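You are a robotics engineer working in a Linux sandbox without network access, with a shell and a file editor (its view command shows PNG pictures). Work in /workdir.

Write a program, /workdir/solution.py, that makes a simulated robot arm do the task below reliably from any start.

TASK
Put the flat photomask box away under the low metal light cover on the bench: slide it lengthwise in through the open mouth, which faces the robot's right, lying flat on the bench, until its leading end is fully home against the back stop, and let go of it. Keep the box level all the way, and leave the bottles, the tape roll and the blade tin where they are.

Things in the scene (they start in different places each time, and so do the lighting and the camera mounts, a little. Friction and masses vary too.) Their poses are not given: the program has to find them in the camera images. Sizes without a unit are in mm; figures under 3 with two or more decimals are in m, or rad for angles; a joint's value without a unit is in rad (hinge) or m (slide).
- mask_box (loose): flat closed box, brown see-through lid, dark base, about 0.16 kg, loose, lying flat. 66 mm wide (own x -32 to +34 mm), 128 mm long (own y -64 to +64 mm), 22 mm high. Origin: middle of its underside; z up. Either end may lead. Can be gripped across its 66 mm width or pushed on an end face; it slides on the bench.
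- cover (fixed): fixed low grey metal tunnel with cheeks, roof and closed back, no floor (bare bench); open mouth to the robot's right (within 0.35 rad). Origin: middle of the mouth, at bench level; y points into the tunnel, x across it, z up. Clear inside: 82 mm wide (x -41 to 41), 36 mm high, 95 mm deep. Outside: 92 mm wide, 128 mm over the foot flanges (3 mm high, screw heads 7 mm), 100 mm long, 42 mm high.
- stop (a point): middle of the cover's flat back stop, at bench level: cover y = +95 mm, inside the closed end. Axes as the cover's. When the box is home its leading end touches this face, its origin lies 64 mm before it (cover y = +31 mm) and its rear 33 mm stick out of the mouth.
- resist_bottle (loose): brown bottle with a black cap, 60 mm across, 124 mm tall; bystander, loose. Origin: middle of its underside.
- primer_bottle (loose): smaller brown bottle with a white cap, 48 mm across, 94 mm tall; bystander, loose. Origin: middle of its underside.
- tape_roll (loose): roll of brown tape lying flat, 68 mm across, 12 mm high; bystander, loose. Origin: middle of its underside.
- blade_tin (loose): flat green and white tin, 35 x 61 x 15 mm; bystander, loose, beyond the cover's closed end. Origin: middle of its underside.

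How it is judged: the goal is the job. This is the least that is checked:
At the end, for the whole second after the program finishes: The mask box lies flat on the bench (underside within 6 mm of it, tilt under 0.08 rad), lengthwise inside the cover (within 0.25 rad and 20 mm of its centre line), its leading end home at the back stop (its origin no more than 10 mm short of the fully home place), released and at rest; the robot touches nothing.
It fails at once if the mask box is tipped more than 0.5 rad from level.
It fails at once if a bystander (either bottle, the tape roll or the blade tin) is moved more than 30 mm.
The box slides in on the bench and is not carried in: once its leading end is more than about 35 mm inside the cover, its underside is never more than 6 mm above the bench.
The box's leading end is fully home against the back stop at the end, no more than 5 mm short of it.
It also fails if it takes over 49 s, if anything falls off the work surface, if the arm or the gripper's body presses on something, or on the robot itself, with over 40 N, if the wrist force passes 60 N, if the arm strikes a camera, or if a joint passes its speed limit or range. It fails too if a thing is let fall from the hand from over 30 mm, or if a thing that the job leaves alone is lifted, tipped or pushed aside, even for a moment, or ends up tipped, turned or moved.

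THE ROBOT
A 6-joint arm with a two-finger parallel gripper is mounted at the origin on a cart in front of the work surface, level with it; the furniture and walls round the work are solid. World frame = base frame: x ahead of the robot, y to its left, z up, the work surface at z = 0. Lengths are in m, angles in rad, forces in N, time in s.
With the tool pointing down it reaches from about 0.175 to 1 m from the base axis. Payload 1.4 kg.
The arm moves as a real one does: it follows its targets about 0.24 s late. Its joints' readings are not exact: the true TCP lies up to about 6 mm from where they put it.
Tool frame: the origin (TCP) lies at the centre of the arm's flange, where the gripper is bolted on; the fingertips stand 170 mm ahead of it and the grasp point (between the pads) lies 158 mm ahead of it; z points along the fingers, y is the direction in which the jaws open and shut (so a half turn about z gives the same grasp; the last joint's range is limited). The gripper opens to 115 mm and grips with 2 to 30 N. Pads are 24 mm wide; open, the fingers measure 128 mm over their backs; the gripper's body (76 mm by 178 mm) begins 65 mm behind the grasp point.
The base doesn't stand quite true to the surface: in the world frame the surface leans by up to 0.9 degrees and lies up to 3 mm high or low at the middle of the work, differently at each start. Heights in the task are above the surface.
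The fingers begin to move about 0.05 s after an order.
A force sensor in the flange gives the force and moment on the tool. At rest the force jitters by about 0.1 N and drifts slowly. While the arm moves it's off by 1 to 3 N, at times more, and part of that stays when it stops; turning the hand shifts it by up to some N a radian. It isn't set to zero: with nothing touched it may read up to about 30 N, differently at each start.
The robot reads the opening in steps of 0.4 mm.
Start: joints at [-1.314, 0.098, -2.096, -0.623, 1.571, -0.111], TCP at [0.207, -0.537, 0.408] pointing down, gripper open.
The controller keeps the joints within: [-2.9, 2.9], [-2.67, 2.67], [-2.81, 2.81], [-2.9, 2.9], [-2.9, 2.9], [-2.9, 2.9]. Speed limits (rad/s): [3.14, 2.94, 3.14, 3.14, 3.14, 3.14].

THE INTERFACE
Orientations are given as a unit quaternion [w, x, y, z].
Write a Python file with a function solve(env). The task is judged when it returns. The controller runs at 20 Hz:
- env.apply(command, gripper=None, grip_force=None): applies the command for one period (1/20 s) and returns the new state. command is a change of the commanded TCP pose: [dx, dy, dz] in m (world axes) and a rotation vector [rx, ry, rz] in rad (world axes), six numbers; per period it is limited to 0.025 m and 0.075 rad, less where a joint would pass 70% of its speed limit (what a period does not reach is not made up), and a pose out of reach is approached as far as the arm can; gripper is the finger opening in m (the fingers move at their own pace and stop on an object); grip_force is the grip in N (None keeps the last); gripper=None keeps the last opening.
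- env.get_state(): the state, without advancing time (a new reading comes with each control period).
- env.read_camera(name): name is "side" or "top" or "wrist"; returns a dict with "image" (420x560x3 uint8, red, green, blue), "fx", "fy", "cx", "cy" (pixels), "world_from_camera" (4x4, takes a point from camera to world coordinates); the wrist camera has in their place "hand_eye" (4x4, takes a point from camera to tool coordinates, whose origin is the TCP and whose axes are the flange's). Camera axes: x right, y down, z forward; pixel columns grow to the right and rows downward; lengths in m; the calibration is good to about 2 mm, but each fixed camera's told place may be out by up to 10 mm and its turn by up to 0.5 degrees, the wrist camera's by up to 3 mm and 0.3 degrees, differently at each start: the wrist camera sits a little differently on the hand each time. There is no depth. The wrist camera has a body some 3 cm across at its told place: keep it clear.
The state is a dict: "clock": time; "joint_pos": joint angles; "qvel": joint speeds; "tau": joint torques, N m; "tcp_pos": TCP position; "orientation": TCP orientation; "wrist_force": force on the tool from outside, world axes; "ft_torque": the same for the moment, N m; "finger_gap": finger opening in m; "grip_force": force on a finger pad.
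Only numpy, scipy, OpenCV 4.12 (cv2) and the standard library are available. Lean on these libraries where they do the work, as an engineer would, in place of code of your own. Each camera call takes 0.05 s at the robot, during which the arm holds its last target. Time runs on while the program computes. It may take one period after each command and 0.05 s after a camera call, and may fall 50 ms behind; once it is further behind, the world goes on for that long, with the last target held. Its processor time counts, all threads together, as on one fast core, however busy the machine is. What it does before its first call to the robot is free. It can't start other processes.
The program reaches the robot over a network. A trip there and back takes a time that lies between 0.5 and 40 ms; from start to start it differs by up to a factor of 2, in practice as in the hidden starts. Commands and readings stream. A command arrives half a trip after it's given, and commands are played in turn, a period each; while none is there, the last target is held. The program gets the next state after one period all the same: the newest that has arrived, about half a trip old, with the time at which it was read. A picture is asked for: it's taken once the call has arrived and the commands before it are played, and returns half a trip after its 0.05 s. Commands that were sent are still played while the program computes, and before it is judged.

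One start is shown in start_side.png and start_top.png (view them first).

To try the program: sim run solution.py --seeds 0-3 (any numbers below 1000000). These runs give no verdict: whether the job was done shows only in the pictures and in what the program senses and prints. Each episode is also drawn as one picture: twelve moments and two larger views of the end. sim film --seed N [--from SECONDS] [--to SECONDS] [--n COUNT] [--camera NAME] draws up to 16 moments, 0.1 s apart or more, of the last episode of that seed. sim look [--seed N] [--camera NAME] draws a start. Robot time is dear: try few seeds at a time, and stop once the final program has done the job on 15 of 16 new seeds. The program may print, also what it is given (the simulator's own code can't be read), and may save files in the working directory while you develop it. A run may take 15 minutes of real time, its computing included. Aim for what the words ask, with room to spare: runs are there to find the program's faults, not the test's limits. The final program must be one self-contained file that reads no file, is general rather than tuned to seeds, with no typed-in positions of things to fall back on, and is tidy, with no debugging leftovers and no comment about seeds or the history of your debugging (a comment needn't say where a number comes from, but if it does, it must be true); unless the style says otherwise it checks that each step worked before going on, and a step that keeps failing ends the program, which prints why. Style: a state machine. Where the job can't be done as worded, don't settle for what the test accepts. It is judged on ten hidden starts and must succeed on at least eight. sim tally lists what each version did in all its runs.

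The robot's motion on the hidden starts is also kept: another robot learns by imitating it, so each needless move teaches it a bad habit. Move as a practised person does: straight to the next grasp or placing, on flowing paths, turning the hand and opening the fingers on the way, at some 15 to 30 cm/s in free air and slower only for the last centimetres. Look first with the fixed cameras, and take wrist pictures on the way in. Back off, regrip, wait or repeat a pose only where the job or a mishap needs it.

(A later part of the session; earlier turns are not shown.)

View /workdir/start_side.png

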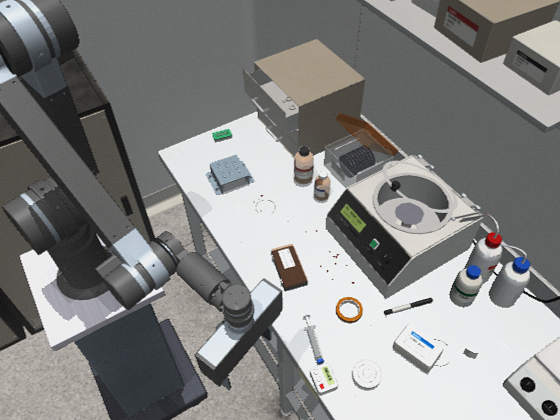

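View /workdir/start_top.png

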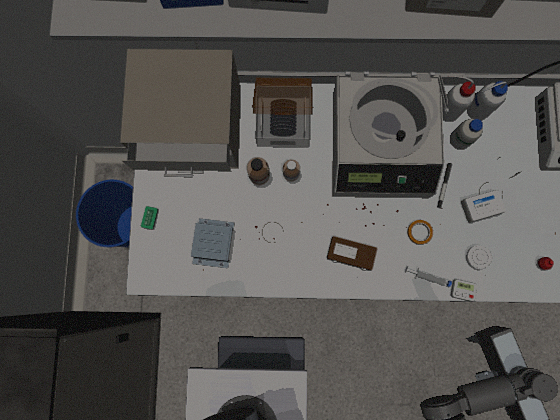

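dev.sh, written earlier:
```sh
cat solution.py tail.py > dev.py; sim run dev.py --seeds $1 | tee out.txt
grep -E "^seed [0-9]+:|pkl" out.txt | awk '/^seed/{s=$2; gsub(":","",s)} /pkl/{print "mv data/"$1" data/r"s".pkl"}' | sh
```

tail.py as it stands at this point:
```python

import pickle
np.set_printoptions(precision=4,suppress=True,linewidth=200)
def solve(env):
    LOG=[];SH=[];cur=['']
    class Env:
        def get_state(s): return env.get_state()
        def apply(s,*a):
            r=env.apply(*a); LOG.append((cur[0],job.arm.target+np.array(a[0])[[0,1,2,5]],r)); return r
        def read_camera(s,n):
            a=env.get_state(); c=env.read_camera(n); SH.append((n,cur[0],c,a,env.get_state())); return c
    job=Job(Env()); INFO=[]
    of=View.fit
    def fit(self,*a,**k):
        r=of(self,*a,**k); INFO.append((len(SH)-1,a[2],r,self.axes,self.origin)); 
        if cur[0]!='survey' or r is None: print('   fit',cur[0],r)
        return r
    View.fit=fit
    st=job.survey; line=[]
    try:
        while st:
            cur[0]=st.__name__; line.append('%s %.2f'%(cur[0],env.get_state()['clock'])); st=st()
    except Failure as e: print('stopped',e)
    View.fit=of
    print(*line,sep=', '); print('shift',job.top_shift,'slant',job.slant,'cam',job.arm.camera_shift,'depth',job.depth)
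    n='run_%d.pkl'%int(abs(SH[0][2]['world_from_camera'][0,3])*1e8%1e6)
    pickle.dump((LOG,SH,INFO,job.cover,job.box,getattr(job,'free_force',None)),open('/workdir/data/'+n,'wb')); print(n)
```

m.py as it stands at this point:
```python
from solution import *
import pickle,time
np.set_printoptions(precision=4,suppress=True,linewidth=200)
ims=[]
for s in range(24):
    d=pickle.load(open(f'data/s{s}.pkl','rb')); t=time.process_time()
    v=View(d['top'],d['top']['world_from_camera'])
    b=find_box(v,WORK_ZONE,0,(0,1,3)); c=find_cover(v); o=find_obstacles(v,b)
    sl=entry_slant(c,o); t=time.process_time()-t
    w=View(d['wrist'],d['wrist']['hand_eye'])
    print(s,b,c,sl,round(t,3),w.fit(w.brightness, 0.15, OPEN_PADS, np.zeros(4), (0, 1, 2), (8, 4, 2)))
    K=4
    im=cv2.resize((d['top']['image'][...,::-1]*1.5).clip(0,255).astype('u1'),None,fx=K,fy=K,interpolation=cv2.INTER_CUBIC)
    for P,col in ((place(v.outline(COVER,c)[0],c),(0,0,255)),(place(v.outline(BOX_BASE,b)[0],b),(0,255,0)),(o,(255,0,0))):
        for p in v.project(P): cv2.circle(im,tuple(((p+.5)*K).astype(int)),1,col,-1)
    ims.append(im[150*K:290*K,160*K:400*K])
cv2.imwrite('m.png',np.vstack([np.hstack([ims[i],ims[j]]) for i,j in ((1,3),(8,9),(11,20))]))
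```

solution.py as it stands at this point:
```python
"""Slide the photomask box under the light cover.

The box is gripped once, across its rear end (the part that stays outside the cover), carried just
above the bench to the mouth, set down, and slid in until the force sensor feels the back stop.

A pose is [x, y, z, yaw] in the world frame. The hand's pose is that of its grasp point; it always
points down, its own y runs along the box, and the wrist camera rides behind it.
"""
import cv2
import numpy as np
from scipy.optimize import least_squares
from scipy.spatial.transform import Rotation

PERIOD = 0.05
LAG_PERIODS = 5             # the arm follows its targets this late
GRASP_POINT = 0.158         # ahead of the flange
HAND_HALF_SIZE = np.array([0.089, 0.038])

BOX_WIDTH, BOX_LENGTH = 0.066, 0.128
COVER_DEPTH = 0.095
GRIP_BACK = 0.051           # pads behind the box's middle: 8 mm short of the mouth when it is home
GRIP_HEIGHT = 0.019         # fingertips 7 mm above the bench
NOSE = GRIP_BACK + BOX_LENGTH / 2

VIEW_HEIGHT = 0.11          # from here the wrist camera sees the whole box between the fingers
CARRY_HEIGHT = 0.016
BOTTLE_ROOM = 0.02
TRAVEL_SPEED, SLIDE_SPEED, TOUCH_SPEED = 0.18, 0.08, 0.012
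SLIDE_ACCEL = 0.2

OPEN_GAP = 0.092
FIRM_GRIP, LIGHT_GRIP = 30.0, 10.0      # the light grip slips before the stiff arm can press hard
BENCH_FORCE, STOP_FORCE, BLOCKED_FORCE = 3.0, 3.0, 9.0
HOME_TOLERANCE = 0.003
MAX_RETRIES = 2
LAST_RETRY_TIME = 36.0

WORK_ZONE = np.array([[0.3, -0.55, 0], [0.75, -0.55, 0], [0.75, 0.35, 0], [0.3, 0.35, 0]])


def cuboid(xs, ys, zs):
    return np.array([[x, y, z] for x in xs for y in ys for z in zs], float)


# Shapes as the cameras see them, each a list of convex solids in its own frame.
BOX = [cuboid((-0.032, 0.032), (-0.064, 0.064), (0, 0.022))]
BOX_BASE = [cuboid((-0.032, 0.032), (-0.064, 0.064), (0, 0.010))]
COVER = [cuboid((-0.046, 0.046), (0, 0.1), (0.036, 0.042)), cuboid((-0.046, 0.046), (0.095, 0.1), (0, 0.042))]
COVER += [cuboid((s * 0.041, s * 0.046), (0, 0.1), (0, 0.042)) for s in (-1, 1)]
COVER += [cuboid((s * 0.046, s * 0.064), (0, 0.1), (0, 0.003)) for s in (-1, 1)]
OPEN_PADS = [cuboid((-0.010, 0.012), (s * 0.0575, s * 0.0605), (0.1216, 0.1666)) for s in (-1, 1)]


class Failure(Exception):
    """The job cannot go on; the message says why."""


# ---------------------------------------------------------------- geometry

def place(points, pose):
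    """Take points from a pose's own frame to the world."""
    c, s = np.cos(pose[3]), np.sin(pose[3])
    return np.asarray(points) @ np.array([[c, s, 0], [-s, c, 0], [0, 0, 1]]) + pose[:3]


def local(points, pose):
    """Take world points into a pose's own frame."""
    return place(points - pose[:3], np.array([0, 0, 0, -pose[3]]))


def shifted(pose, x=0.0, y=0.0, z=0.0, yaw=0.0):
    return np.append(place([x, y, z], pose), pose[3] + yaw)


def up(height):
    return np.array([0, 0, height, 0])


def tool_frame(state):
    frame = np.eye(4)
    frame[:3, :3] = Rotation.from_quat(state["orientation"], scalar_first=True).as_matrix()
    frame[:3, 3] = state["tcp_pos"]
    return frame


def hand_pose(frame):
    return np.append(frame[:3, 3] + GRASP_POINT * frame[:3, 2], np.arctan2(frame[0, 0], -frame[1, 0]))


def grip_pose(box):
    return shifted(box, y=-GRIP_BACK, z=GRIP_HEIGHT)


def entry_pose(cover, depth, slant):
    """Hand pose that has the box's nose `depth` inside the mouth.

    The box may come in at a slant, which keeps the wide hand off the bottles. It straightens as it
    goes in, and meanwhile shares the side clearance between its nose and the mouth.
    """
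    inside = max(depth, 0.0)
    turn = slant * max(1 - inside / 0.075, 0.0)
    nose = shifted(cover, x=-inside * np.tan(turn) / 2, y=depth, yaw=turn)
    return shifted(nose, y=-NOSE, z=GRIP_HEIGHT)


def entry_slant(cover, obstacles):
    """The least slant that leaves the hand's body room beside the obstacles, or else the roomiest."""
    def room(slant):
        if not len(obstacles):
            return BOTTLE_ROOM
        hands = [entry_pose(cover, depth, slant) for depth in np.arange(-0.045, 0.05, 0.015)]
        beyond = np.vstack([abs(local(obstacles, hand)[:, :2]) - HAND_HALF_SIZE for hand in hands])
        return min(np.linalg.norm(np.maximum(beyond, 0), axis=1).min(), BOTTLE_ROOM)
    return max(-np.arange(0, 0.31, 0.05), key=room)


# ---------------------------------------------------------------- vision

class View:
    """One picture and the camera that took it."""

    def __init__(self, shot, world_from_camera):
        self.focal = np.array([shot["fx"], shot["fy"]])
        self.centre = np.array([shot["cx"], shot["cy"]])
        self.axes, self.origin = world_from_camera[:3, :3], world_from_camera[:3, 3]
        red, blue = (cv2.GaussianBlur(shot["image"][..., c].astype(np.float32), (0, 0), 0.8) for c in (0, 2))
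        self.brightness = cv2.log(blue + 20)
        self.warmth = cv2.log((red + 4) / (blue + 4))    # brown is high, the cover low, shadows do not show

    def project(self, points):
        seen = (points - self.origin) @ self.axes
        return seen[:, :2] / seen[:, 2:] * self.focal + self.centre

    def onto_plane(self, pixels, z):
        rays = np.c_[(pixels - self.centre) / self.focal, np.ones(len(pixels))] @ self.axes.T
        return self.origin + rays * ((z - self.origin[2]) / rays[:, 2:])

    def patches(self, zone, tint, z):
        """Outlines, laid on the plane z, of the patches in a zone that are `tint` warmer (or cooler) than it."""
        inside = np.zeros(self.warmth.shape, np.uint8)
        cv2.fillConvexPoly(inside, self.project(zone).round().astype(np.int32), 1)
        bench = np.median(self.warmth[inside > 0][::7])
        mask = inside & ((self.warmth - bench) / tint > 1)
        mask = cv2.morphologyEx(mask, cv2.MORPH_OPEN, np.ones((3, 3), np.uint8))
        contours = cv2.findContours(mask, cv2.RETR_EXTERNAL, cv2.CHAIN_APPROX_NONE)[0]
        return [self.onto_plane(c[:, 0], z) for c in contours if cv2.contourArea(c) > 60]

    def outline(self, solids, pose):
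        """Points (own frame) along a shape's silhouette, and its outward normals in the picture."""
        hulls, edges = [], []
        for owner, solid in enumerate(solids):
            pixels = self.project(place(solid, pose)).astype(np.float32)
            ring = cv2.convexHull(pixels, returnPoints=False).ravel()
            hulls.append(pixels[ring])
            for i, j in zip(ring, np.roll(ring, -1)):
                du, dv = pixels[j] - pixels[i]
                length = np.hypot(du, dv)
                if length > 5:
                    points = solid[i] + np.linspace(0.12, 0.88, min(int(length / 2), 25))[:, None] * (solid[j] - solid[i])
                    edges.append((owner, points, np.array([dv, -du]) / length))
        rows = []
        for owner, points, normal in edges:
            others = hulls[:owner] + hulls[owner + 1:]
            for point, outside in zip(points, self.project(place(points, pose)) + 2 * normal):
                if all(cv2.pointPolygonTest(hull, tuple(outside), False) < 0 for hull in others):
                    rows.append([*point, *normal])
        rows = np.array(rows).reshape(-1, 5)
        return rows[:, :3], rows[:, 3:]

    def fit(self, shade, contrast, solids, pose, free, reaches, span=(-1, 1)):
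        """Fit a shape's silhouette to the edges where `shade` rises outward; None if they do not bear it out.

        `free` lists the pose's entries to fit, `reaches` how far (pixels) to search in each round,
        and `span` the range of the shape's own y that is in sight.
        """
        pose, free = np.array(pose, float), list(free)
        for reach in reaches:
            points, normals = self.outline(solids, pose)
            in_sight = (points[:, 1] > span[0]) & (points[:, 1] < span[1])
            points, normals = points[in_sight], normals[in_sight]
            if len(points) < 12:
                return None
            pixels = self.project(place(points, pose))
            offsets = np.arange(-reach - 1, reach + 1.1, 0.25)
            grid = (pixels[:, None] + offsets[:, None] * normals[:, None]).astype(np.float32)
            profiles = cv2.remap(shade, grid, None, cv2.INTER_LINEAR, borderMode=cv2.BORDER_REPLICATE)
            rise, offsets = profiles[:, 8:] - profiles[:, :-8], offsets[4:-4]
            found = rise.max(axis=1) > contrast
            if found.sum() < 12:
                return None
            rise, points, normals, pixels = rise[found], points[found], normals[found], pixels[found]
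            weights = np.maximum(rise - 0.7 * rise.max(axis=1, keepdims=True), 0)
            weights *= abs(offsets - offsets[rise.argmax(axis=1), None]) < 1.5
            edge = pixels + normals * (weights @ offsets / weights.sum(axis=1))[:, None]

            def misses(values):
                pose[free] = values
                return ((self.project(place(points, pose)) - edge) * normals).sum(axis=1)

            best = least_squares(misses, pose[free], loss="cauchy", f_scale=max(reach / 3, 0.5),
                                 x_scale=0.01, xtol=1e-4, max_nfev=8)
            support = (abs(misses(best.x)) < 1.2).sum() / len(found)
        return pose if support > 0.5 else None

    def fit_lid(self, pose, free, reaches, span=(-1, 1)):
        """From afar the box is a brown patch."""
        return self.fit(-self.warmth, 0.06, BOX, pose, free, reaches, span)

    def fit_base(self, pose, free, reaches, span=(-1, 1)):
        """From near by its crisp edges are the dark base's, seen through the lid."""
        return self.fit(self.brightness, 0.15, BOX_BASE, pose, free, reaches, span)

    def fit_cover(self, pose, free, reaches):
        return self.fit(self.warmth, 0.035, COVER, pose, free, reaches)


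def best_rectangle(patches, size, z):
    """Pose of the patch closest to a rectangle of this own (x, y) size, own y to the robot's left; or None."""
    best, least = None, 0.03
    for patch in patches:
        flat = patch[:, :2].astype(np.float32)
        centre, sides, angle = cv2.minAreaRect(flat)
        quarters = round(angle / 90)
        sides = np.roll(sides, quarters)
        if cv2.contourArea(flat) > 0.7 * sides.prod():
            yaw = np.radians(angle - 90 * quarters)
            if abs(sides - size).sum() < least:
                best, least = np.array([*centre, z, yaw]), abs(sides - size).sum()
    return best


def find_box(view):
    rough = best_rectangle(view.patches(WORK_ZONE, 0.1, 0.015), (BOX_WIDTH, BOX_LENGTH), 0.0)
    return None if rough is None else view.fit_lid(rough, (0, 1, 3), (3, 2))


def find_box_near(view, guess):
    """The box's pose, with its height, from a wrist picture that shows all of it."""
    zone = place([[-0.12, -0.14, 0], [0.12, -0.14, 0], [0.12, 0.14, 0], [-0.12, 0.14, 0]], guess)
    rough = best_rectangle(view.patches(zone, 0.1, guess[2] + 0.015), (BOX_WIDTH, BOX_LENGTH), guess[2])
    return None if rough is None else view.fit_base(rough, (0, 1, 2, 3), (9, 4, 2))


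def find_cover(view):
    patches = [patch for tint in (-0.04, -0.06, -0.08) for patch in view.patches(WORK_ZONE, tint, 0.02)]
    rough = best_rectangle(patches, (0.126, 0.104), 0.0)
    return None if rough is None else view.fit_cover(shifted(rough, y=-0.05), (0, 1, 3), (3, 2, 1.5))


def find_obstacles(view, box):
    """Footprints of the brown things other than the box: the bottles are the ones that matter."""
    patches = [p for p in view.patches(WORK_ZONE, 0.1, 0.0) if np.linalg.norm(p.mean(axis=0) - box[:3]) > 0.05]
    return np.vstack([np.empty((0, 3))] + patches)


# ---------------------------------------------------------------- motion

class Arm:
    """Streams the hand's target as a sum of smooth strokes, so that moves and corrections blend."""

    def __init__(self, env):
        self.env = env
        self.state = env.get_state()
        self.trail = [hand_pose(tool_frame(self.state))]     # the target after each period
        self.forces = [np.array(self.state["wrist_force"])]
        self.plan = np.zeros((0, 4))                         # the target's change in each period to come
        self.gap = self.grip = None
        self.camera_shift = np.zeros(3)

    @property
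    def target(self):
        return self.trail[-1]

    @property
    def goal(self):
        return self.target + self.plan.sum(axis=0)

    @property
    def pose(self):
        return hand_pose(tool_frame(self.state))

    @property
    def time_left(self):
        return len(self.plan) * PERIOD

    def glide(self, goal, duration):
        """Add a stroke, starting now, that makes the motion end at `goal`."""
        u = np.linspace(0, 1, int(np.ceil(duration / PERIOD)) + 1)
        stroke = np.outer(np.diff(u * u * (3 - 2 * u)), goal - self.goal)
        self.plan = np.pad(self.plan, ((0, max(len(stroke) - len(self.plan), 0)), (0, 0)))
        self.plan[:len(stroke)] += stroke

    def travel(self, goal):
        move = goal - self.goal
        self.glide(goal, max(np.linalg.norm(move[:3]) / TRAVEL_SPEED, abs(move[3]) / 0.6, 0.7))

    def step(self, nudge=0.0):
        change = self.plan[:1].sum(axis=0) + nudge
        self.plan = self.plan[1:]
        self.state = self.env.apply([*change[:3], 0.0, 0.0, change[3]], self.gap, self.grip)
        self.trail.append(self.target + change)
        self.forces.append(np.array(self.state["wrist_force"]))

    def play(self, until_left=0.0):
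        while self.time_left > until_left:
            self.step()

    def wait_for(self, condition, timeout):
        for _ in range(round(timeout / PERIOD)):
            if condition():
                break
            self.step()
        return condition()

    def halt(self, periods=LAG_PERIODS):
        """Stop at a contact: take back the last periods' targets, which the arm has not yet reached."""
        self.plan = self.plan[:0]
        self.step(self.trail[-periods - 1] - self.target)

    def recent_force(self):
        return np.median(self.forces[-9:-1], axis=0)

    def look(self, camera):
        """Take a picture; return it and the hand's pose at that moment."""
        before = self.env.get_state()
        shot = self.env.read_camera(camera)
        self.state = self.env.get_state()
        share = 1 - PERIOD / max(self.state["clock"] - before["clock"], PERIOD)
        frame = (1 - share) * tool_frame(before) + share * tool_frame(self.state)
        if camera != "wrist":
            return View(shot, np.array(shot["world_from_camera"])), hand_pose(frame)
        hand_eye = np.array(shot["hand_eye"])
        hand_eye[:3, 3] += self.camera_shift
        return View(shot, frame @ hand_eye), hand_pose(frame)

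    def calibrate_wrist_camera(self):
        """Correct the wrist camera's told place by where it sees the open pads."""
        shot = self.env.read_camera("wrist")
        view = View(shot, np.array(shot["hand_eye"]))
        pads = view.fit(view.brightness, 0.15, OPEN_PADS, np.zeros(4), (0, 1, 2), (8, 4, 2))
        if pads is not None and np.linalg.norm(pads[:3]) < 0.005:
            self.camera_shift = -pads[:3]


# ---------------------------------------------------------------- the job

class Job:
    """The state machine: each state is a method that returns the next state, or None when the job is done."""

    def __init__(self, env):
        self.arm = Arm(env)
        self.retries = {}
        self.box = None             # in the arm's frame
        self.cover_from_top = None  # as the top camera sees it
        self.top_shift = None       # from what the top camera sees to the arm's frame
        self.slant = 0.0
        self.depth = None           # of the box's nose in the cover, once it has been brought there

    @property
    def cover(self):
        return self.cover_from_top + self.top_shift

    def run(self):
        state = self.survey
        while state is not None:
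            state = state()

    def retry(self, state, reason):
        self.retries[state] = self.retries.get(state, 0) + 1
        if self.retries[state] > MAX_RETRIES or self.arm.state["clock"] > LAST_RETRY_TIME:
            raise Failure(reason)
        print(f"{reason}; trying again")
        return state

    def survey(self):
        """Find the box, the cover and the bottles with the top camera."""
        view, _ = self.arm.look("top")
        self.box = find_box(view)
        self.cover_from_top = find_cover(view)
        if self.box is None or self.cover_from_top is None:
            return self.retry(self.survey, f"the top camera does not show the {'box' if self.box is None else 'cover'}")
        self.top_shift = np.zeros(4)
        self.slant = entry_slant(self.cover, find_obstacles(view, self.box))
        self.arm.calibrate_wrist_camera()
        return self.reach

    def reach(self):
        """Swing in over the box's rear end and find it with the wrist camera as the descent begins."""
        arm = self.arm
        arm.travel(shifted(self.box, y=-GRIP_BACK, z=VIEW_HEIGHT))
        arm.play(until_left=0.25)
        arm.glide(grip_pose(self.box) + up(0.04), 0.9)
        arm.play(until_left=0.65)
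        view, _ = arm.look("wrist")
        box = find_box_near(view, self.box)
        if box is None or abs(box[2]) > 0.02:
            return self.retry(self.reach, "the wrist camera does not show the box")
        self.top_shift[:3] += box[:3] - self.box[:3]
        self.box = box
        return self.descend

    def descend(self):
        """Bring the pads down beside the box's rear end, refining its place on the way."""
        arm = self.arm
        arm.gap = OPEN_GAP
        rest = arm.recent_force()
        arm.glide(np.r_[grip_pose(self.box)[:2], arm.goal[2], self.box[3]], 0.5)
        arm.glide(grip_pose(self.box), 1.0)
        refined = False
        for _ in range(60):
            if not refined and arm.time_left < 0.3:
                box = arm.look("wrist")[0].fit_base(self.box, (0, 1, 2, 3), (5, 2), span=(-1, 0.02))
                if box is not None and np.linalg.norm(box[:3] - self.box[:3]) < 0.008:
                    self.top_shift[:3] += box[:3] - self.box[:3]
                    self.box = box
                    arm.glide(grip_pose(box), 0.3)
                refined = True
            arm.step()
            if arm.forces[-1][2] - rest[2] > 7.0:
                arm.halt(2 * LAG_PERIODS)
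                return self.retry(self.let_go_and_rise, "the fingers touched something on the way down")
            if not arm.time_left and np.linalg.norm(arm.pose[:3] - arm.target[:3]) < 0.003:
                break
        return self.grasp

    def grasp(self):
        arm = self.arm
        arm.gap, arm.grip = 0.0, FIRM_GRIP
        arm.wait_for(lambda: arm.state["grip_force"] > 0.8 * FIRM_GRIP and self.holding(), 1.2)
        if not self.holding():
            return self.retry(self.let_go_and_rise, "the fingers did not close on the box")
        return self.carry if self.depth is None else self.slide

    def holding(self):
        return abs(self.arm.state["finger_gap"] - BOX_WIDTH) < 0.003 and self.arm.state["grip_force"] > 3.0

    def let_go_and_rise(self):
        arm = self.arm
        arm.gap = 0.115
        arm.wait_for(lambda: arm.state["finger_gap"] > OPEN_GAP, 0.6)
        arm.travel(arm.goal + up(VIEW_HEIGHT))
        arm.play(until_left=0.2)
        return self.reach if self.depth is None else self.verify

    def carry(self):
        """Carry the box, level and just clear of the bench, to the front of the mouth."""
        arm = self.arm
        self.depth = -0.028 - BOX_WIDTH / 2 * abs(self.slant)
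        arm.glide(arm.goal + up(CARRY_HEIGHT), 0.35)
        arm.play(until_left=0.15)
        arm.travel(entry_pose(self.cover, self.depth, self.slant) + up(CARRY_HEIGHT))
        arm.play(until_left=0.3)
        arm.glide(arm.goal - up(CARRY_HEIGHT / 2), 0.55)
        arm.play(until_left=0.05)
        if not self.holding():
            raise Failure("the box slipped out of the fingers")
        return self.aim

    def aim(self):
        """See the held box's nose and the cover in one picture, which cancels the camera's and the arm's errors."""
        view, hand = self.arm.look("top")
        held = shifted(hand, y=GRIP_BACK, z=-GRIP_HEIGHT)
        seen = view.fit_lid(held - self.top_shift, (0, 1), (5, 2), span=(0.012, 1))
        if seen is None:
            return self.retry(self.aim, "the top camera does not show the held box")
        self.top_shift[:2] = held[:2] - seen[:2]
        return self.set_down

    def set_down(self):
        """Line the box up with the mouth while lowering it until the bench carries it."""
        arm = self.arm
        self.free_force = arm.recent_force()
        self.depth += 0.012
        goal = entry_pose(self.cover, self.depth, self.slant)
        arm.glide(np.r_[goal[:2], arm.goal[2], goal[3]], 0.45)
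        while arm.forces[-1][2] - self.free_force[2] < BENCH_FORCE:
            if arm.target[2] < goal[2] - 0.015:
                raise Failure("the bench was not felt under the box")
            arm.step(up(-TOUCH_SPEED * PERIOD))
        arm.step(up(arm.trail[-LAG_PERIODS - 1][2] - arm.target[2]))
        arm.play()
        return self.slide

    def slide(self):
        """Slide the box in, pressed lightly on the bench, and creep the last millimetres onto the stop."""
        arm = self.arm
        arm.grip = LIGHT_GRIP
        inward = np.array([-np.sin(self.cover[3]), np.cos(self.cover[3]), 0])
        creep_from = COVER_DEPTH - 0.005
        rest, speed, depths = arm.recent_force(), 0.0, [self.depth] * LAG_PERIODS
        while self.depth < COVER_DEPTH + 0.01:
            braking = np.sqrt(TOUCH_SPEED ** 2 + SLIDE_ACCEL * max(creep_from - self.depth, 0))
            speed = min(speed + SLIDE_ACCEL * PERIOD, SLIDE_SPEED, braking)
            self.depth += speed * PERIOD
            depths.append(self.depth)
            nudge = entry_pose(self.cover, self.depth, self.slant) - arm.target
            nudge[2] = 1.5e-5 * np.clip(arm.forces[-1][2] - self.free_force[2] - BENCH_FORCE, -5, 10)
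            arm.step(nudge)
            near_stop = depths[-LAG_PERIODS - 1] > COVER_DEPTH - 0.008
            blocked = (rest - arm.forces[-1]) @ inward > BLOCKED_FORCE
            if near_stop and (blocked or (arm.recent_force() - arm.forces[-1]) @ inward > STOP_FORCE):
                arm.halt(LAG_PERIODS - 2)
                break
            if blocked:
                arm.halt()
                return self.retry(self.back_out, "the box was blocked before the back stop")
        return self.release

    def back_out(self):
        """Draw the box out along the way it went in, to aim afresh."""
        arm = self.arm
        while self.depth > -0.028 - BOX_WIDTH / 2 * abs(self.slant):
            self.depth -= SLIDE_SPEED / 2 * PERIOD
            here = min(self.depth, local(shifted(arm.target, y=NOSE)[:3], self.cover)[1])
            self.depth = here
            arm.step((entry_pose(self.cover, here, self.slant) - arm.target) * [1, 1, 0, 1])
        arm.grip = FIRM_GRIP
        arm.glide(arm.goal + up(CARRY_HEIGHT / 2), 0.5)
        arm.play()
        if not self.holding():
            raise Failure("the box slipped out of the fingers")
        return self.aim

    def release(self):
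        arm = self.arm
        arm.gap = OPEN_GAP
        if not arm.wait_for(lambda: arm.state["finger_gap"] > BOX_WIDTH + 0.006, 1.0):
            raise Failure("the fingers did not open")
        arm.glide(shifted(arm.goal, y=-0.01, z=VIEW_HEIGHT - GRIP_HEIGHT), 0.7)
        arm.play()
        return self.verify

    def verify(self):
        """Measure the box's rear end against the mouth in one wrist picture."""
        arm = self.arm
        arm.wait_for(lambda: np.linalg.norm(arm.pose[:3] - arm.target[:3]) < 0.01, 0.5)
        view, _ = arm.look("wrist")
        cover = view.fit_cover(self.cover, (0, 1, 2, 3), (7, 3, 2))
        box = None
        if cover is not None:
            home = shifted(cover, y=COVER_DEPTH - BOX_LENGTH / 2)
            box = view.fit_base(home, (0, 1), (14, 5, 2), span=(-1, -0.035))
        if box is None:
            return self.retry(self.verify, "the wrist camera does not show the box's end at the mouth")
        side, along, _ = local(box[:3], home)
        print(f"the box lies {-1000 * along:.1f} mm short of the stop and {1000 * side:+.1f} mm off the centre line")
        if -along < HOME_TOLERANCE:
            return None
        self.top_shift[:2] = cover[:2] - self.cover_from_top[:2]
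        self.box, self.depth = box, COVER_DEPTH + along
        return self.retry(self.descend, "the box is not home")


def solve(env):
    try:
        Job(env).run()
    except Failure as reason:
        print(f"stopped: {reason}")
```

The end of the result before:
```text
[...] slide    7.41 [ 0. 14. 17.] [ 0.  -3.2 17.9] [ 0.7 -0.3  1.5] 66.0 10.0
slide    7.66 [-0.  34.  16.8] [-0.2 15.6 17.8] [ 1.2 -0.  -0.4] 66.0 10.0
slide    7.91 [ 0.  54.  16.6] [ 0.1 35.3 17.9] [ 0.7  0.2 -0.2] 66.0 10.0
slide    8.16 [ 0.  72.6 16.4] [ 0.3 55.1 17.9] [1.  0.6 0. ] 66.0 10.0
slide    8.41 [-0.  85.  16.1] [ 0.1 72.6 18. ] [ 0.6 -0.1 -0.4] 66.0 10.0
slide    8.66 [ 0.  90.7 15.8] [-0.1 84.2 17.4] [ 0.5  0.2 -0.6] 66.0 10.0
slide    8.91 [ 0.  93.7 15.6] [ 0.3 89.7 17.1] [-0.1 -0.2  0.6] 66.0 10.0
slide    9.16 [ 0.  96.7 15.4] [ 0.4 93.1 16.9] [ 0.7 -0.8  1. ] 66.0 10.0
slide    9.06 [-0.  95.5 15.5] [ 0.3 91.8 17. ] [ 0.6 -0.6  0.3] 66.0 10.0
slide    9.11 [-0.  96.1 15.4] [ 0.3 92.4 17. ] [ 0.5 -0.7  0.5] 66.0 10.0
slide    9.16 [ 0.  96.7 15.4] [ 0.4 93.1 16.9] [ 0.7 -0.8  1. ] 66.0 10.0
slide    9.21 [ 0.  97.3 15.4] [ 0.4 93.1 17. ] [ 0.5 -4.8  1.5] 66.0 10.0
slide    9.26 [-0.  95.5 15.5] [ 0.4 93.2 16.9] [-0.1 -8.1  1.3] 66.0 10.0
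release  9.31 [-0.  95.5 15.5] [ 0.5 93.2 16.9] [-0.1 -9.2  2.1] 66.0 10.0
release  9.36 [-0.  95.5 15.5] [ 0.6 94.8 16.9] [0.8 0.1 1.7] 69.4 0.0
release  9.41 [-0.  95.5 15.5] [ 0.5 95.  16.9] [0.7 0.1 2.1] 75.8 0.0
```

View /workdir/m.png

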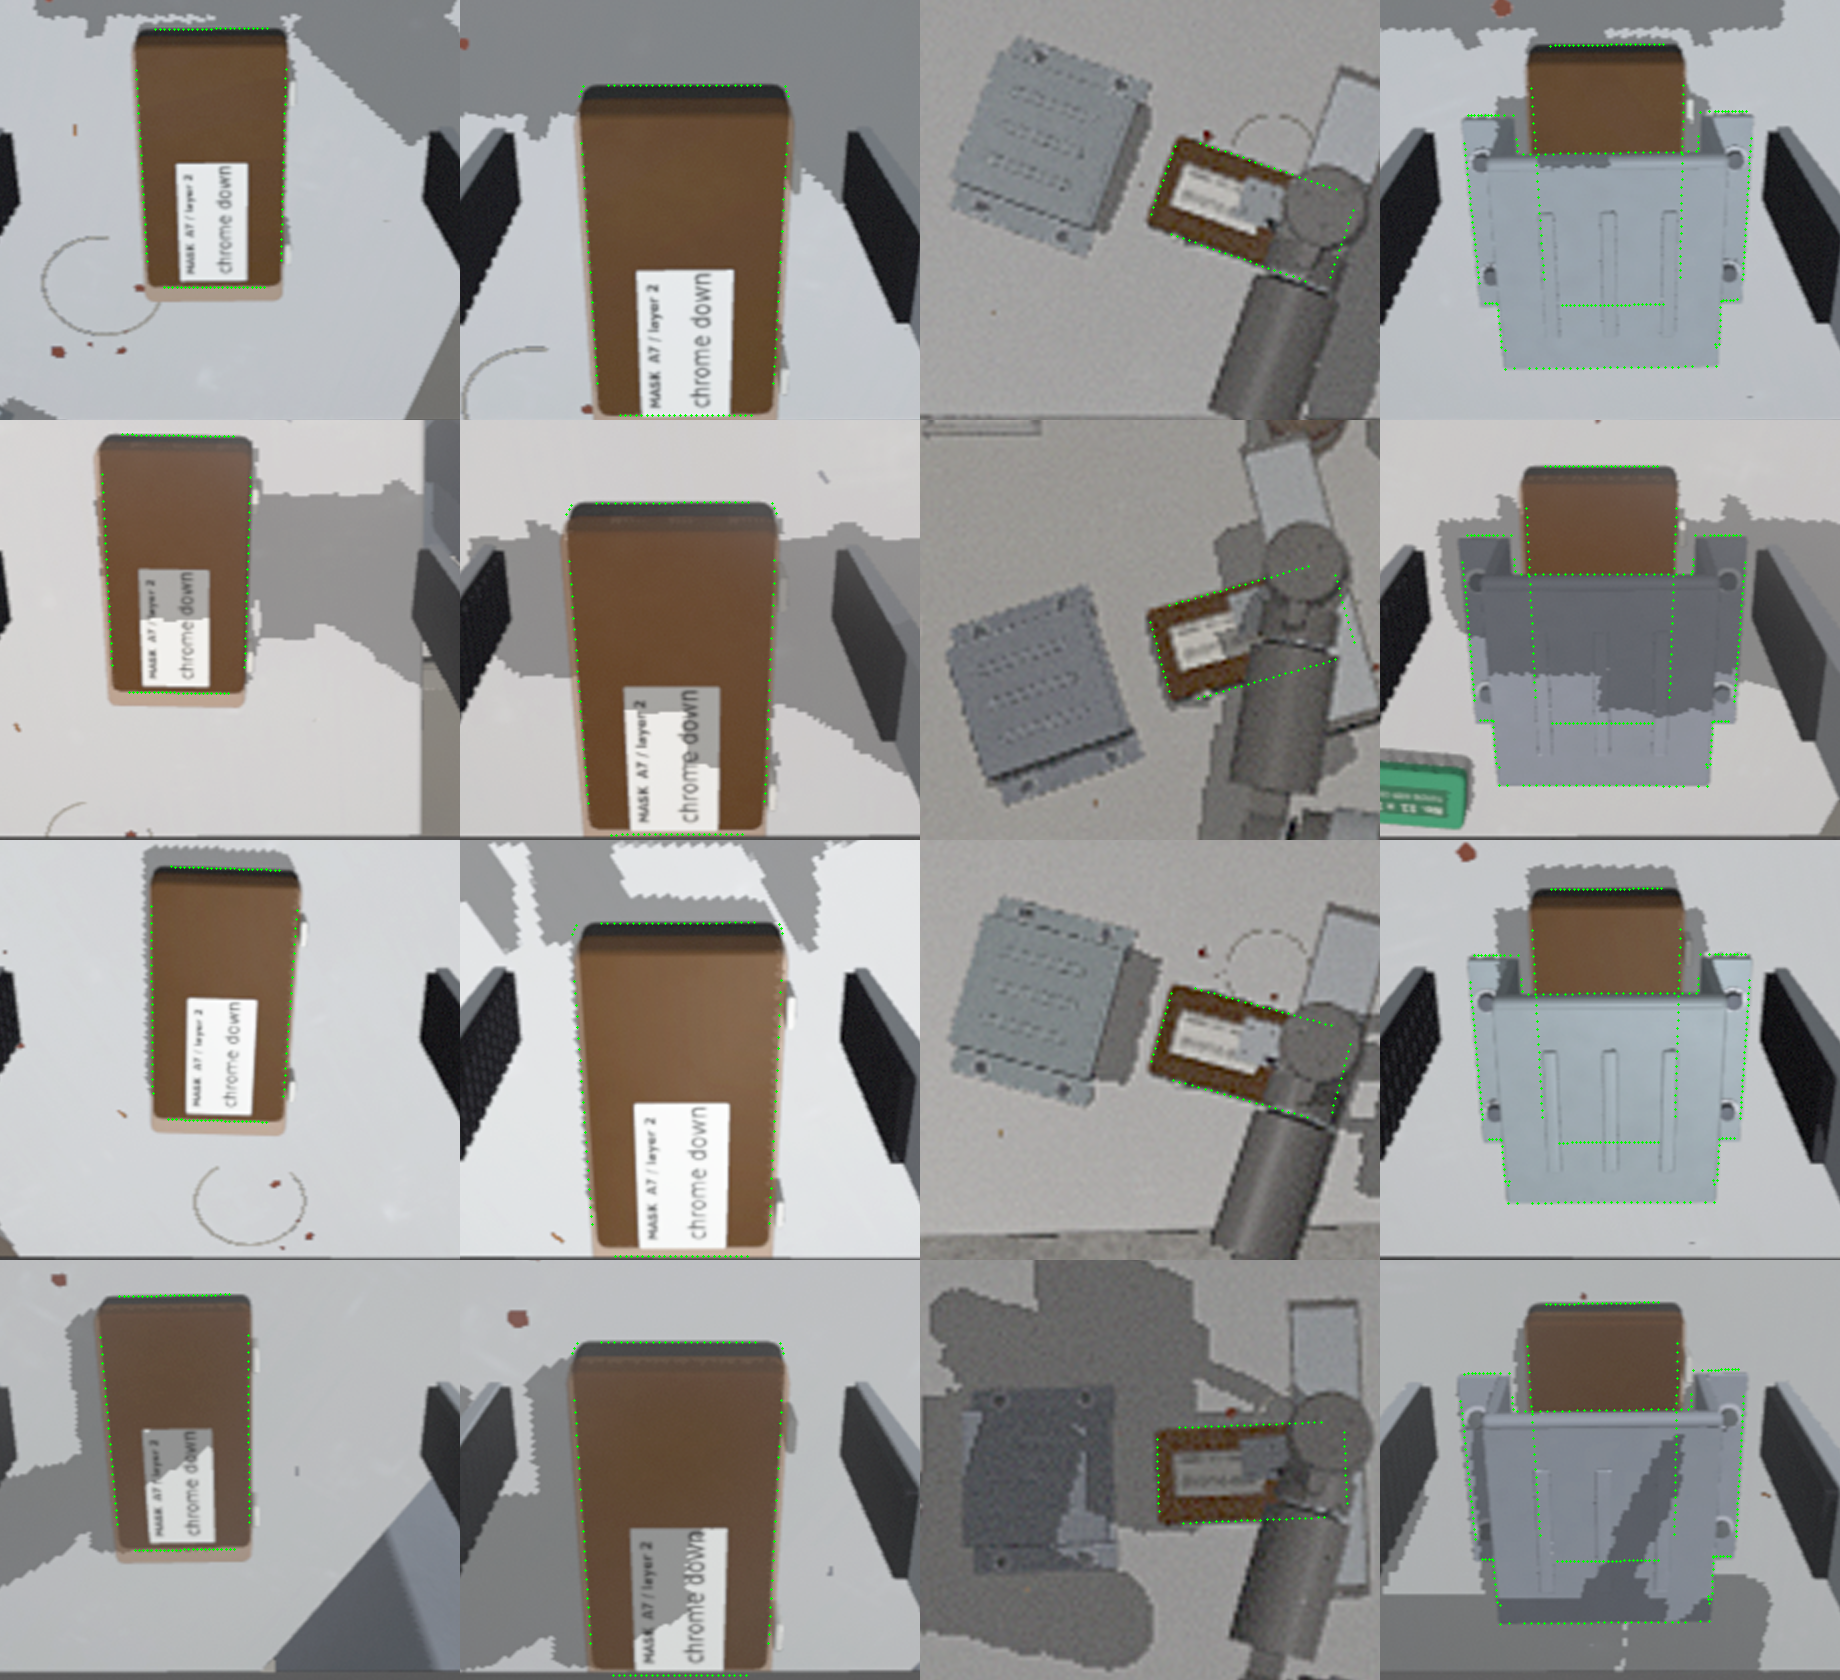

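```bash
cd /workdir; python3 - <<'E'
s=open('solution.py').read()
def r(a,b):
    global s
    assert a in s,a
    s=s.replace(a,b)
def between(a,b,new):
    global s
    i=s.index(a); j=s.index(b,i); s=s[:i]+new+s[j:]
r("GRIP_BACK = 0.051           # pads behind the box's middle: 8 mm","GRIP_BACK = 0.052           # pads behind the box's middle: 9 mm")
r("CARRY_HEIGHT = 0.016\n","CARRY_HEIGHT = 0.016\nSTAND_OFF = 0.028           # from the box's nose to the mouth at the end of the carry\n")
r("BOTTLE_ROOM = 0.02\n","BOTTLE_ROOM = 0.02          # wanted between the hand's body and a bottle\n")
r("# the light grip slips before the stiff arm can press hard","# the light grip lets the box settle on the bench and slip if blocked")
r("HOME_TOLERANCE","PRESS_GAIN = 1.5e-5         # m of height per period for each N of excess force on the bench\nHOME_TOLERANCE") if False else None
r("HOME_TOLERANCE = 0.003","PRESS_GAIN = 1.5e-5         # m of rise per period for each N too much on the bench\nHOME_TOLERANCE = 0.003")
r("nudge[2] = 1.5e-5 *","nudge[2] = PRESS_GAIN *")
r("def patches(self, zone, tint, z):","def patches(self, zone, tint, z, speck=3):")
r("np.ones((3, 3), np.uint8))","np.ones((speck, speck), np.uint8))")
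r("guess[2] + 0.015), (BOX","guess[2] + 0.015, speck=5), (BOX")
r("> 0.7 * sides.prod()","> 0.6 * sides.prod()")
r('''        self.depth = None           # of the box's nose in the cover, once it has been brought there
''','''        self.depth = None           # of the box's nose in the cover, once it has been brought there
        self.free_force = None      # the sensor's reading with the box held clear of the bench
''')
r('''    def run(self):''','''    @property
    def stand_off(self):
        return STAND_OFF + BOX_WIDTH / 2 * abs(self.slant)

    def run(self):''')
between("    def descend(self):","    def grasp(self):",'''    def descend(self):
        """Bring the pads down on either side of the box's rear end."""
        arm = self.arm
        arm.gap = OPEN_GAP
        rest, goal = arm.recent_force(), grip_pose(self.box)
        arm.glide_level(goal, 0.5)
        arm.glide(goal, 0.9)

        def touched():
            return arm.forces[-1][2] - rest[2] > FINGER_FORCE

        arm.wait_for(lambda: touched() or arm.arrived(0.004), 1.6)
        if touched():
            arm.halt(2 * LAG_PERIODS)
            return self.retry(self.let_go_and_rise, "the fingers touched something on the way down")
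        return self.grasp

''')
r("BENCH_FORCE, STOP_FORCE, BLOCKED_FORCE = 3.0, 3.0, 9.0","BENCH_FORCE, STOP_FORCE, FINGER_FORCE, BLOCKED_FORCE = 3.0, 3.0, 7.0, 9.0")
r('''    def travel(self, goal):''','''    def glide_level(self, goal, duration):
        """As glide, but leaving the height alone."""
        self.glide(goal + up(self.goal[2] - goal[2]), duration)

    def travel(self, goal):''')
r('''    def wait_for(''','''    def arrived(self, within):
        return not self.time_left and np.linalg.norm(self.pose[:3] - self.target[:3]) < within

    def wait_for(''')
r("arm.glide(np.r_[goal[:2], arm.goal[2], goal[3]], 0.45)","arm.glide_level(goal, 0.45)")
r("arm.wait_for(lambda: np.linalg.norm(arm.pose[:3] - arm.target[:3]) < 0.01, 0.5)","arm.wait_for(lambda: arm.arrived(0.01), 0.8)")
r("self.depth = -0.028 - BOX_WIDTH / 2 * abs(self.slant)\n        arm.glide(","self.depth = -self.stand_off\n        arm.glide(")
r('''        if seen is None:
            return self.retry(self.aim, "the top camera does not show the held box")
        self.top_shift[:2] = held[:2] - seen[:2]
''','''        if seen is None:
            print("the top camera does not show the held box; aiming from where the box was picked up")
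        else:
            self.top_shift[:2] = held[:2] - seen[:2]
''')
r("creep_from = COVER_DEPTH - 0.005","creep_from = COVER_DEPTH - 0.006")
r("COVER_DEPTH - 0.008","COVER_DEPTH - 0.009")
r("while self.depth < COVER_DEPTH + 0.01:","while self.depth < COVER_DEPTH + 0.008:")
r('''                arm.halt()
''','''                arm.halt(LAG_PERIODS)
                self.depth = depths[-LAG_PERIODS - 1]
''')
r("def halt(self, periods=LAG_PERIODS)","def halt(self, periods)")
between("    def back_out(self):","    def release(self):",'''    def back_out(self):
        """Draw the box out the way it went in and leave it there: it may have shifted in the fingers."""
        arm = self.arm
        for depth in np.arange(self.depth, -self.stand_off, -SLIDE_SPEED / 2 * PERIOD):
            arm.step((entry_pose(self.cover, depth, self.slant) - arm.target) * [1, 1, 0, 1])
        arm.wait_for(lambda: arm.arrived(0.003), 0.5)
        self.box, self.depth = held_box(arm.pose), None
        return self.let_go_and_rise

''')
r('''def entry_pose(''','''def held_box(hand):
    return shifted(hand, y=GRIP_BACK, z=-GRIP_HEIGHT)


def entry_pose(''')
r("held = shifted(hand, y=GRIP_BACK, z=-GRIP_HEIGHT)","held = held_box(hand)")
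r('''        arm.gap = 0.115
        arm.wait_for(lambda: arm.state["finger_gap"] > OPEN_GAP, 0.6)
        arm.travel(arm.goal + up(VIEW_HEIGHT))
        arm.play(until_left=0.2)
''','''        arm.gap = WIDE_GAP
        arm.wait_for(lambda: arm.state["finger_gap"] > OPEN_GAP, 0.6)
        arm.travel(arm.goal + up(self.box[2] + VIEW_HEIGHT - arm.goal[2]))
        arm.play(until_left=0.2)
''')
r("OPEN_GAP = 0.092","WIDE_GAP, OPEN_GAP = 0.115, 0.092")
r('''        print(f"the box lies {-1000 * along:.1f} mm short of the stop and {1000 * side:+.1f} mm off the centre line")''','''        print(f"the box lies {1000 * along:+.1f} mm from home (- is short) and {1000 * side:+.1f} mm off the centre line")''')
r('''    def release(self):
''','''    def release(self):
        """Open the fingers and lift the hand clear."""
''')
r('''    def grasp(self):
''','''    def grasp(self):
        """Close on the box, firmly enough to hold it level by its end."""
''')
r('''    def let_go_and_rise(self):
''','''    def let_go_and_rise(self):
        """After a mishap, go back up to where the wrist camera can look again."""
''')
open('solution.py','w').write(s)
t=open('tail.py').read()
t=t.replace("    st=job.survey;","    FAULT(job)\n    st=job.survey;").replace("import pickle","import pickle\ndef FAULT(job): pass\n#F")
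t=t.replace("    n='run_","""    cv=[i[2] for i in INFO if i[1] is COVER][-1]; rel=[l for l in LOG if l[0]=='release']
    if rel and cv is not None:
        h=hand_pose(tool_frame(rel[0][2])); l=local(h[:3],cv); print('   finger-mouth %.1f tip height %.1f'%(-l[1]*1e3-12,l[2]*1e3-12))
    n='run_""")
open('tail.py','w').write(t)
E
cp tail.py tail0.py
python3 - <<'E'
t=open('/workdir/tail0.py').read()
open('/workdir/tail.py','w').write(t.replace('#F','''
def FAULT(job):
    a=Job.aim; n=[0]
    def aim(self):
        r=a(self); n[0]+=1
        if n[0]==1: self.top_shift[0]+=.013
        return r
    Job.aim=aim
    rl=Job.release; m=[0]
    def release(self):
        m[0]+=1
        if m[0]==1:
            self.arm.glide(shifted(self.arm.goal,y=-.009),.3); self.arm.wait_for(lambda:False,.7)
        return rl(self)
    Job.release=release
'''))
E
sh dev.sh 5; cp tail0.py tail.py
```

```text
seed 5: ran (20.81 s)
  peaks (forces smoothed over 0.04 s; joint_speed as a share of its limit): {'wrist_N': 17.85, 'joint_speed': 0.36}
  printed:
       fit survey None
    the top camera does not show the box; trying again
       fit reach [ 0.44   -0.2395 -0.0011 -0.5417]
       fit aim [ 0.5032 -0.0012  0.0124 -0.1572]
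    the box was blocked before the back stop; trying again
       fit reach [ 0.5244  0.0029  0.0018 -0.1727]
       fit aim [ 0.5172 -0.0013  0.0126 -0.1544]
       fit verify [ 0.5224  0.0978  0.0015 -0.1468]
       fit verify [ 0.5302  0.1239  0.0015 -0.1468]
    the box lies -4.0 mm from home (- is short) and +3.9 mm off the centre line
    the box is not home; trying again
       fit verify [ 0.5224  0.0975  0.0018 -0.1468]
       fit verify [ 0.5279  0.1294  0.0018 -0.1468]
    the box lies +1.3 mm from home (- is short) and +0.8 mm off the centre line
    survey 0.00, survey 0.05, reach 0.15, descend 2.20, grasp 3.25, carry 3.55, aim 5.45, set_down 5.51, slide 6.16, back_out 6.81, let_go_and_rise 7.66, reach 8.46, descend 9.21, grasp 10.26, carry 10.56, aim 11.76, set_down 11.81, slide 12.26, release 14.71, verify 16.26, descend 16.41, grasp 17.46, slide 17.76, release 18.51, verify 19.36
    shift [ 0.0031 -0.0004 -0.0035  0.    ] slant -0.0 cam [-0.0024 -0.0012 -0.0018] depth 0.09927706850869653
       finger-mouth 9.2 tip height 10.5
    run_139446.pkl
seed 5 drawn, picture: /workdir/pics/film_33_5.png
1 run
```

```bash
cd /workdir; cat > m.py <<'E'
import pickle,glob
src=open('solution.py').read().replace("        return pose if support > 0.5 else None","        SUP.append(support); return pose")
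SUP=[]; exec(src)
np.set_printoptions(precision=4,suppress=True,linewidth=200)
for s in range(24):
    c=pickle.load(open(f'data/s{s}.pkl','rb'))['top']; v=View(c,c['world_from_camera']); SUP.clear()
    b=find_box(v); cv=find_cover(v); b2=v.fit_base(b,(0,1,3),(3,2))
    print(s,np.round(SUP,2),(b-b2)*1e3)
LOG,SH,*_=pickle.load(open('data/r5.pkl','rb'))
c=SH[0][2]; v=View(c,c['world_from_camera']); SUP.clear(); b=find_box(v); print(b,SUP)
u=v.project(b[None,:3])[0].astype(int); print(np.round(v.warmth[u[1]-18:u[1]+22,u[0]+8],2))
E
python3 m.py
```

```text
0 [0.84 1.   1.  ] [-0.866   2.2268  0.      5.7824]
1 [0.82 1.   1.  ] [-0.2204 -2.3936  0.      1.6632]
2 [0.82 1.   1.  ] [-0.1609  2.6586  0.      6.4895]
3 [0.75 0.99 1.  ] [-0.0418  2.9596  0.      5.1229]
4 [0.53 1.   1.  ] [-2.3896 -1.4608  0.      2.4114]
5 [0.5 1.  1. ] [-2.796  -1.393   0.      1.8291]
6 [1.   0.98 1.  ] [ 0.5647  0.8738  0.     -0.2442]
7 [0.84 1.   1.  ] [ 0.4681 -2.0762  0.     -5.6653]
8 [0.57 0.98 1.  ] [-1.8747 -1.8605  0.     -1.1406]
9 [0.82 1.   1.  ] [ 0.8846 -1.8612  0.      3.8296]
10 [0.83 1.   1.  ] [ 0.8536 -2.6855  0.     -0.1953]
11 [0.63 1.   1.  ] [ -0.1036  -2.3658   0.     -16.0279]
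12 [0.59 1.   1.  ] [-0.2682  3.0103  0.     -3.0335]
13 [1. 1. 1.] [ 0.3449  0.3926  0.     -3.2262]
14 [0.84 1.   1.  ] [-0.3876 -2.2111  0.      1.1609]
15 [0.84 1.   1.  ] [0.5994 0.9306 0.     0.7232]
16 [0.83 1.   1.  ] [ 1.0471 -2.018   0.      0.8029]
17 [0.84 1.   1.  ] [ 0.0669  2.0667  0.     -2.2753]
18 [0.51 1.   1.  ] [-1.9995 -2.8804  0.      4.8373]
19 [0.84 1.   1.  ] [-0.5876 -2.2215  0.     -2.9833]
20 [1. 1. 1.] [-0.0072 -0.6018  0.     -1.663 ]
21 [1. 1. 1.] [ 0.0442 -0.7163  0.      0.0181]
22 [0.83 1.   1.  ] [-1.1716  2.4231  0.     -7.2695]
23 [0.57 1.   1.  ] [-1.0185  2.756   0.      2.5156]
[ 0.435  -0.2348  0.     -0.5518] [np.float64(0.5)]
[0.04 0.05 0.05 0.04 0.04 0.04 0.03 0.07 0.23 0.63 0.89 0.91 0.87 0.71 0.58 0.54 0.7  0.8  0.79 0.76 0.75 0.78 0.81 0.79 0.74 0.78 0.8  0.73 0.71 0.73 0.71 0.71 0.77 0.7  0.32 0.09 0.04 0.04 0.05
 0.05]
```

```bash
cd /workdir; python3 - <<'E'
s=open('solution.py').read()
def r(a,b):
    global s
    assert a in s,a
    s=s.replace(a,b)
r("BOX = [cuboid((-0.032, 0.032), (-0.064, 0.064), (0, 0.022))]","BOX_LID = [cuboid((-0.032, 0.032), (-0.064, 0.064), (0.010, 0.022))]")
r('''        self.brightness = cv2''','''        self.red, self.blue = red, blue
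        self.brightness = cv2''')
r('''    def patches(''','''    def bench(self, zone):
        """A zone's pixels as a mask, and the warmth of the bench there."""
        inside = np.zeros(self.warmth.shape, np.uint8)
        cv2.fillConvexPoly(inside, self.project(zone).round().astype(np.int32), 1)
        return inside, np.median(self.warmth[inside > 0][::7])

    def patches(''')
r('''        inside = np.zeros(self.warmth.shape, np.uint8)
        cv2.fillConvexPoly(inside, self.project(zone).round().astype(np.int32), 1)
        bench = np.median(self.warmth[inside > 0][::7])
''','''        inside, bench = self.bench(zone)
''')
r('''        """From afar the box is a brown patch."""
        return self.fit(-self.warmth, 0.06, BOX, pose''','''        """From afar the box is a brown patch; a linear measure of brown keeps its blurred edges in place."""
        brown = self.red - np.exp(self.bench(WORK_ZONE)[1]) * self.blue
        return self.fit(-brown, 5.0, BOX_LID, pose''')
r("        self.top_shift[:3] += box[:3] - self.box[:3]\n","        self.top_shift[:2] += box[:2] - self.box[:2]\n        self.top_shift[2] = box[2]\n")
open('solution.py','w').write(s)
E
cat >> m.py <<'E'
for s in (0,1,2,5,9,20):
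    LOG,SH,INFO,*_=pickle.load(open(f'data/r{s}.pkl','rb'))
    for i,(n,st,c,a,e) in enumerate(SH):
        if st=='aim':
            old=[r for j,_,r,_,_ in INFO if j==i][0]; v=View(c,c['world_from_camera']); SUP.clear()
            print(s,[local(v.fit_lid(shifted(old,x=d,y=d),(0,1),(5,2),span=(.012,1))[:3],old)[:2]*1e3 for d in(0,.007,-.007)],np.round(SUP,2))
E
python3 m.py
```

```text
0 [1. 1. 1.] [-0.1339  0.7898  0.     -0.5283]
1 [1. 1. 1.] [ 0.7047 -0.1031  0.     -0.0903]
2 [1. 1. 1.] [-0.6263  0.907   0.      0.4788]
3 [1.   0.99 1.  ] [-0.1355  0.5411  0.     -0.0596]
4 [0.96 1.   1.  ] [0.5387 1.2824 0.     1.1349]
5 [0.87 1.   1.  ] [ 0.4795  0.3707  0.     -1.3079]
6 [1.   0.98 1.  ] [ 0.5369 -0.1859  0.      1.5501]
7 [0.99 1.   1.  ] [ 0.0705 -0.8992  0.     -0.2384]
8 [1.   0.98 1.  ] [ 0.1602  0.6912  0.     -0.8719]
9 [1. 1. 1.] [ 0.7557 -0.0466  0.      3.379 ]
10 [1. 1. 1.] [-0.2073 -0.8104  0.      0.1718]
11 [1. 1. 1.] [ 0.4439  0.4455  0.     -4.2949]
12 [1. 1. 1.] [-0.0162  0.1806  0.     -0.2796]
13 [1. 1. 1.] [ 0.1546 -0.2304  0.     -3.7829]
14 [1. 1. 1.] [-1.172  -0.3428  0.     -1.1593]
15 [1. 1. 1.] [ 0.359  -1.194   0.     -1.1633]
16 [1. 1. 1.] [ 0.5626 -0.3622  0.      1.8617]
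17 [1. 1. 1.] [ 0.7063 -0.3633  0.     -0.7633]
18 [0.84 1.   1.  ] [-0.6481  1.5912  0.     -0.4153]
19 [1. 1. 1.] [-0.2761 -1.1499  0.     -3.0104]
20 [1. 1. 1.] [-0.3849 -0.8968  0.     -2.1235]
21 [1. 1. 1.] [ 0.2228 -1.2815  0.     -0.4857]
22 [1. 1. 1.] [-0.175   0.3087  0.     -0.2905]
23 [1. 1. 1.] [-0.3944  0.7393  0.     -2.6138]
[ 0.4382 -0.233   0.     -0.5551] [np.float64(0.8676470588235294)]
[0.04 0.04 0.05 0.05 0.04 0.04 0.04 0.03 0.07 0.23 0.63 0.89 0.91 0.87 0.71 0.58 0.54 0.7  0.8  0.79 0.76 0.75 0.78 0.81 0.79 0.74 0.78 0.8  0.73 0.71 0.73 0.71 0.71 0.77 0.7  0.32 0.09 0.04 0.04
 0.05]
0 [array([0.4309, 1.7807]), array([0.4391, 1.7723]), array([0.4346, 1.7798])] [1. 1. 1.]
1 [array([1.955 , 1.0961]), array([1.9575, 1.0931]), array([1.9565, 1.0969])] [1. 1. 1.]
2 [array([0.3431, 2.0009]), array([0.3488, 1.9996]), array([0.3273, 2.0001])] [1. 1. 1.]
5 [array([1.3877, 1.2971]), array([1.3801, 1.2916]), array([1.3823, 1.2922])] [1. 1. 1.]
5 [array([1.9542, 1.3318]), array([1.9547, 1.3326]), array([1.9522, 1.3369])] [1. 1. 1.]
9 [array([2.1674, 1.3107]), array([2.1556, 1.321 ]), array([2.1691, 1.337 ])] [1. 1. 1.]
20 [array([-0.1304,  0.8492]), array([-0.1351,  0.8477]), array([-0.1239,  0.8525])] [1. 1. 1.]
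```

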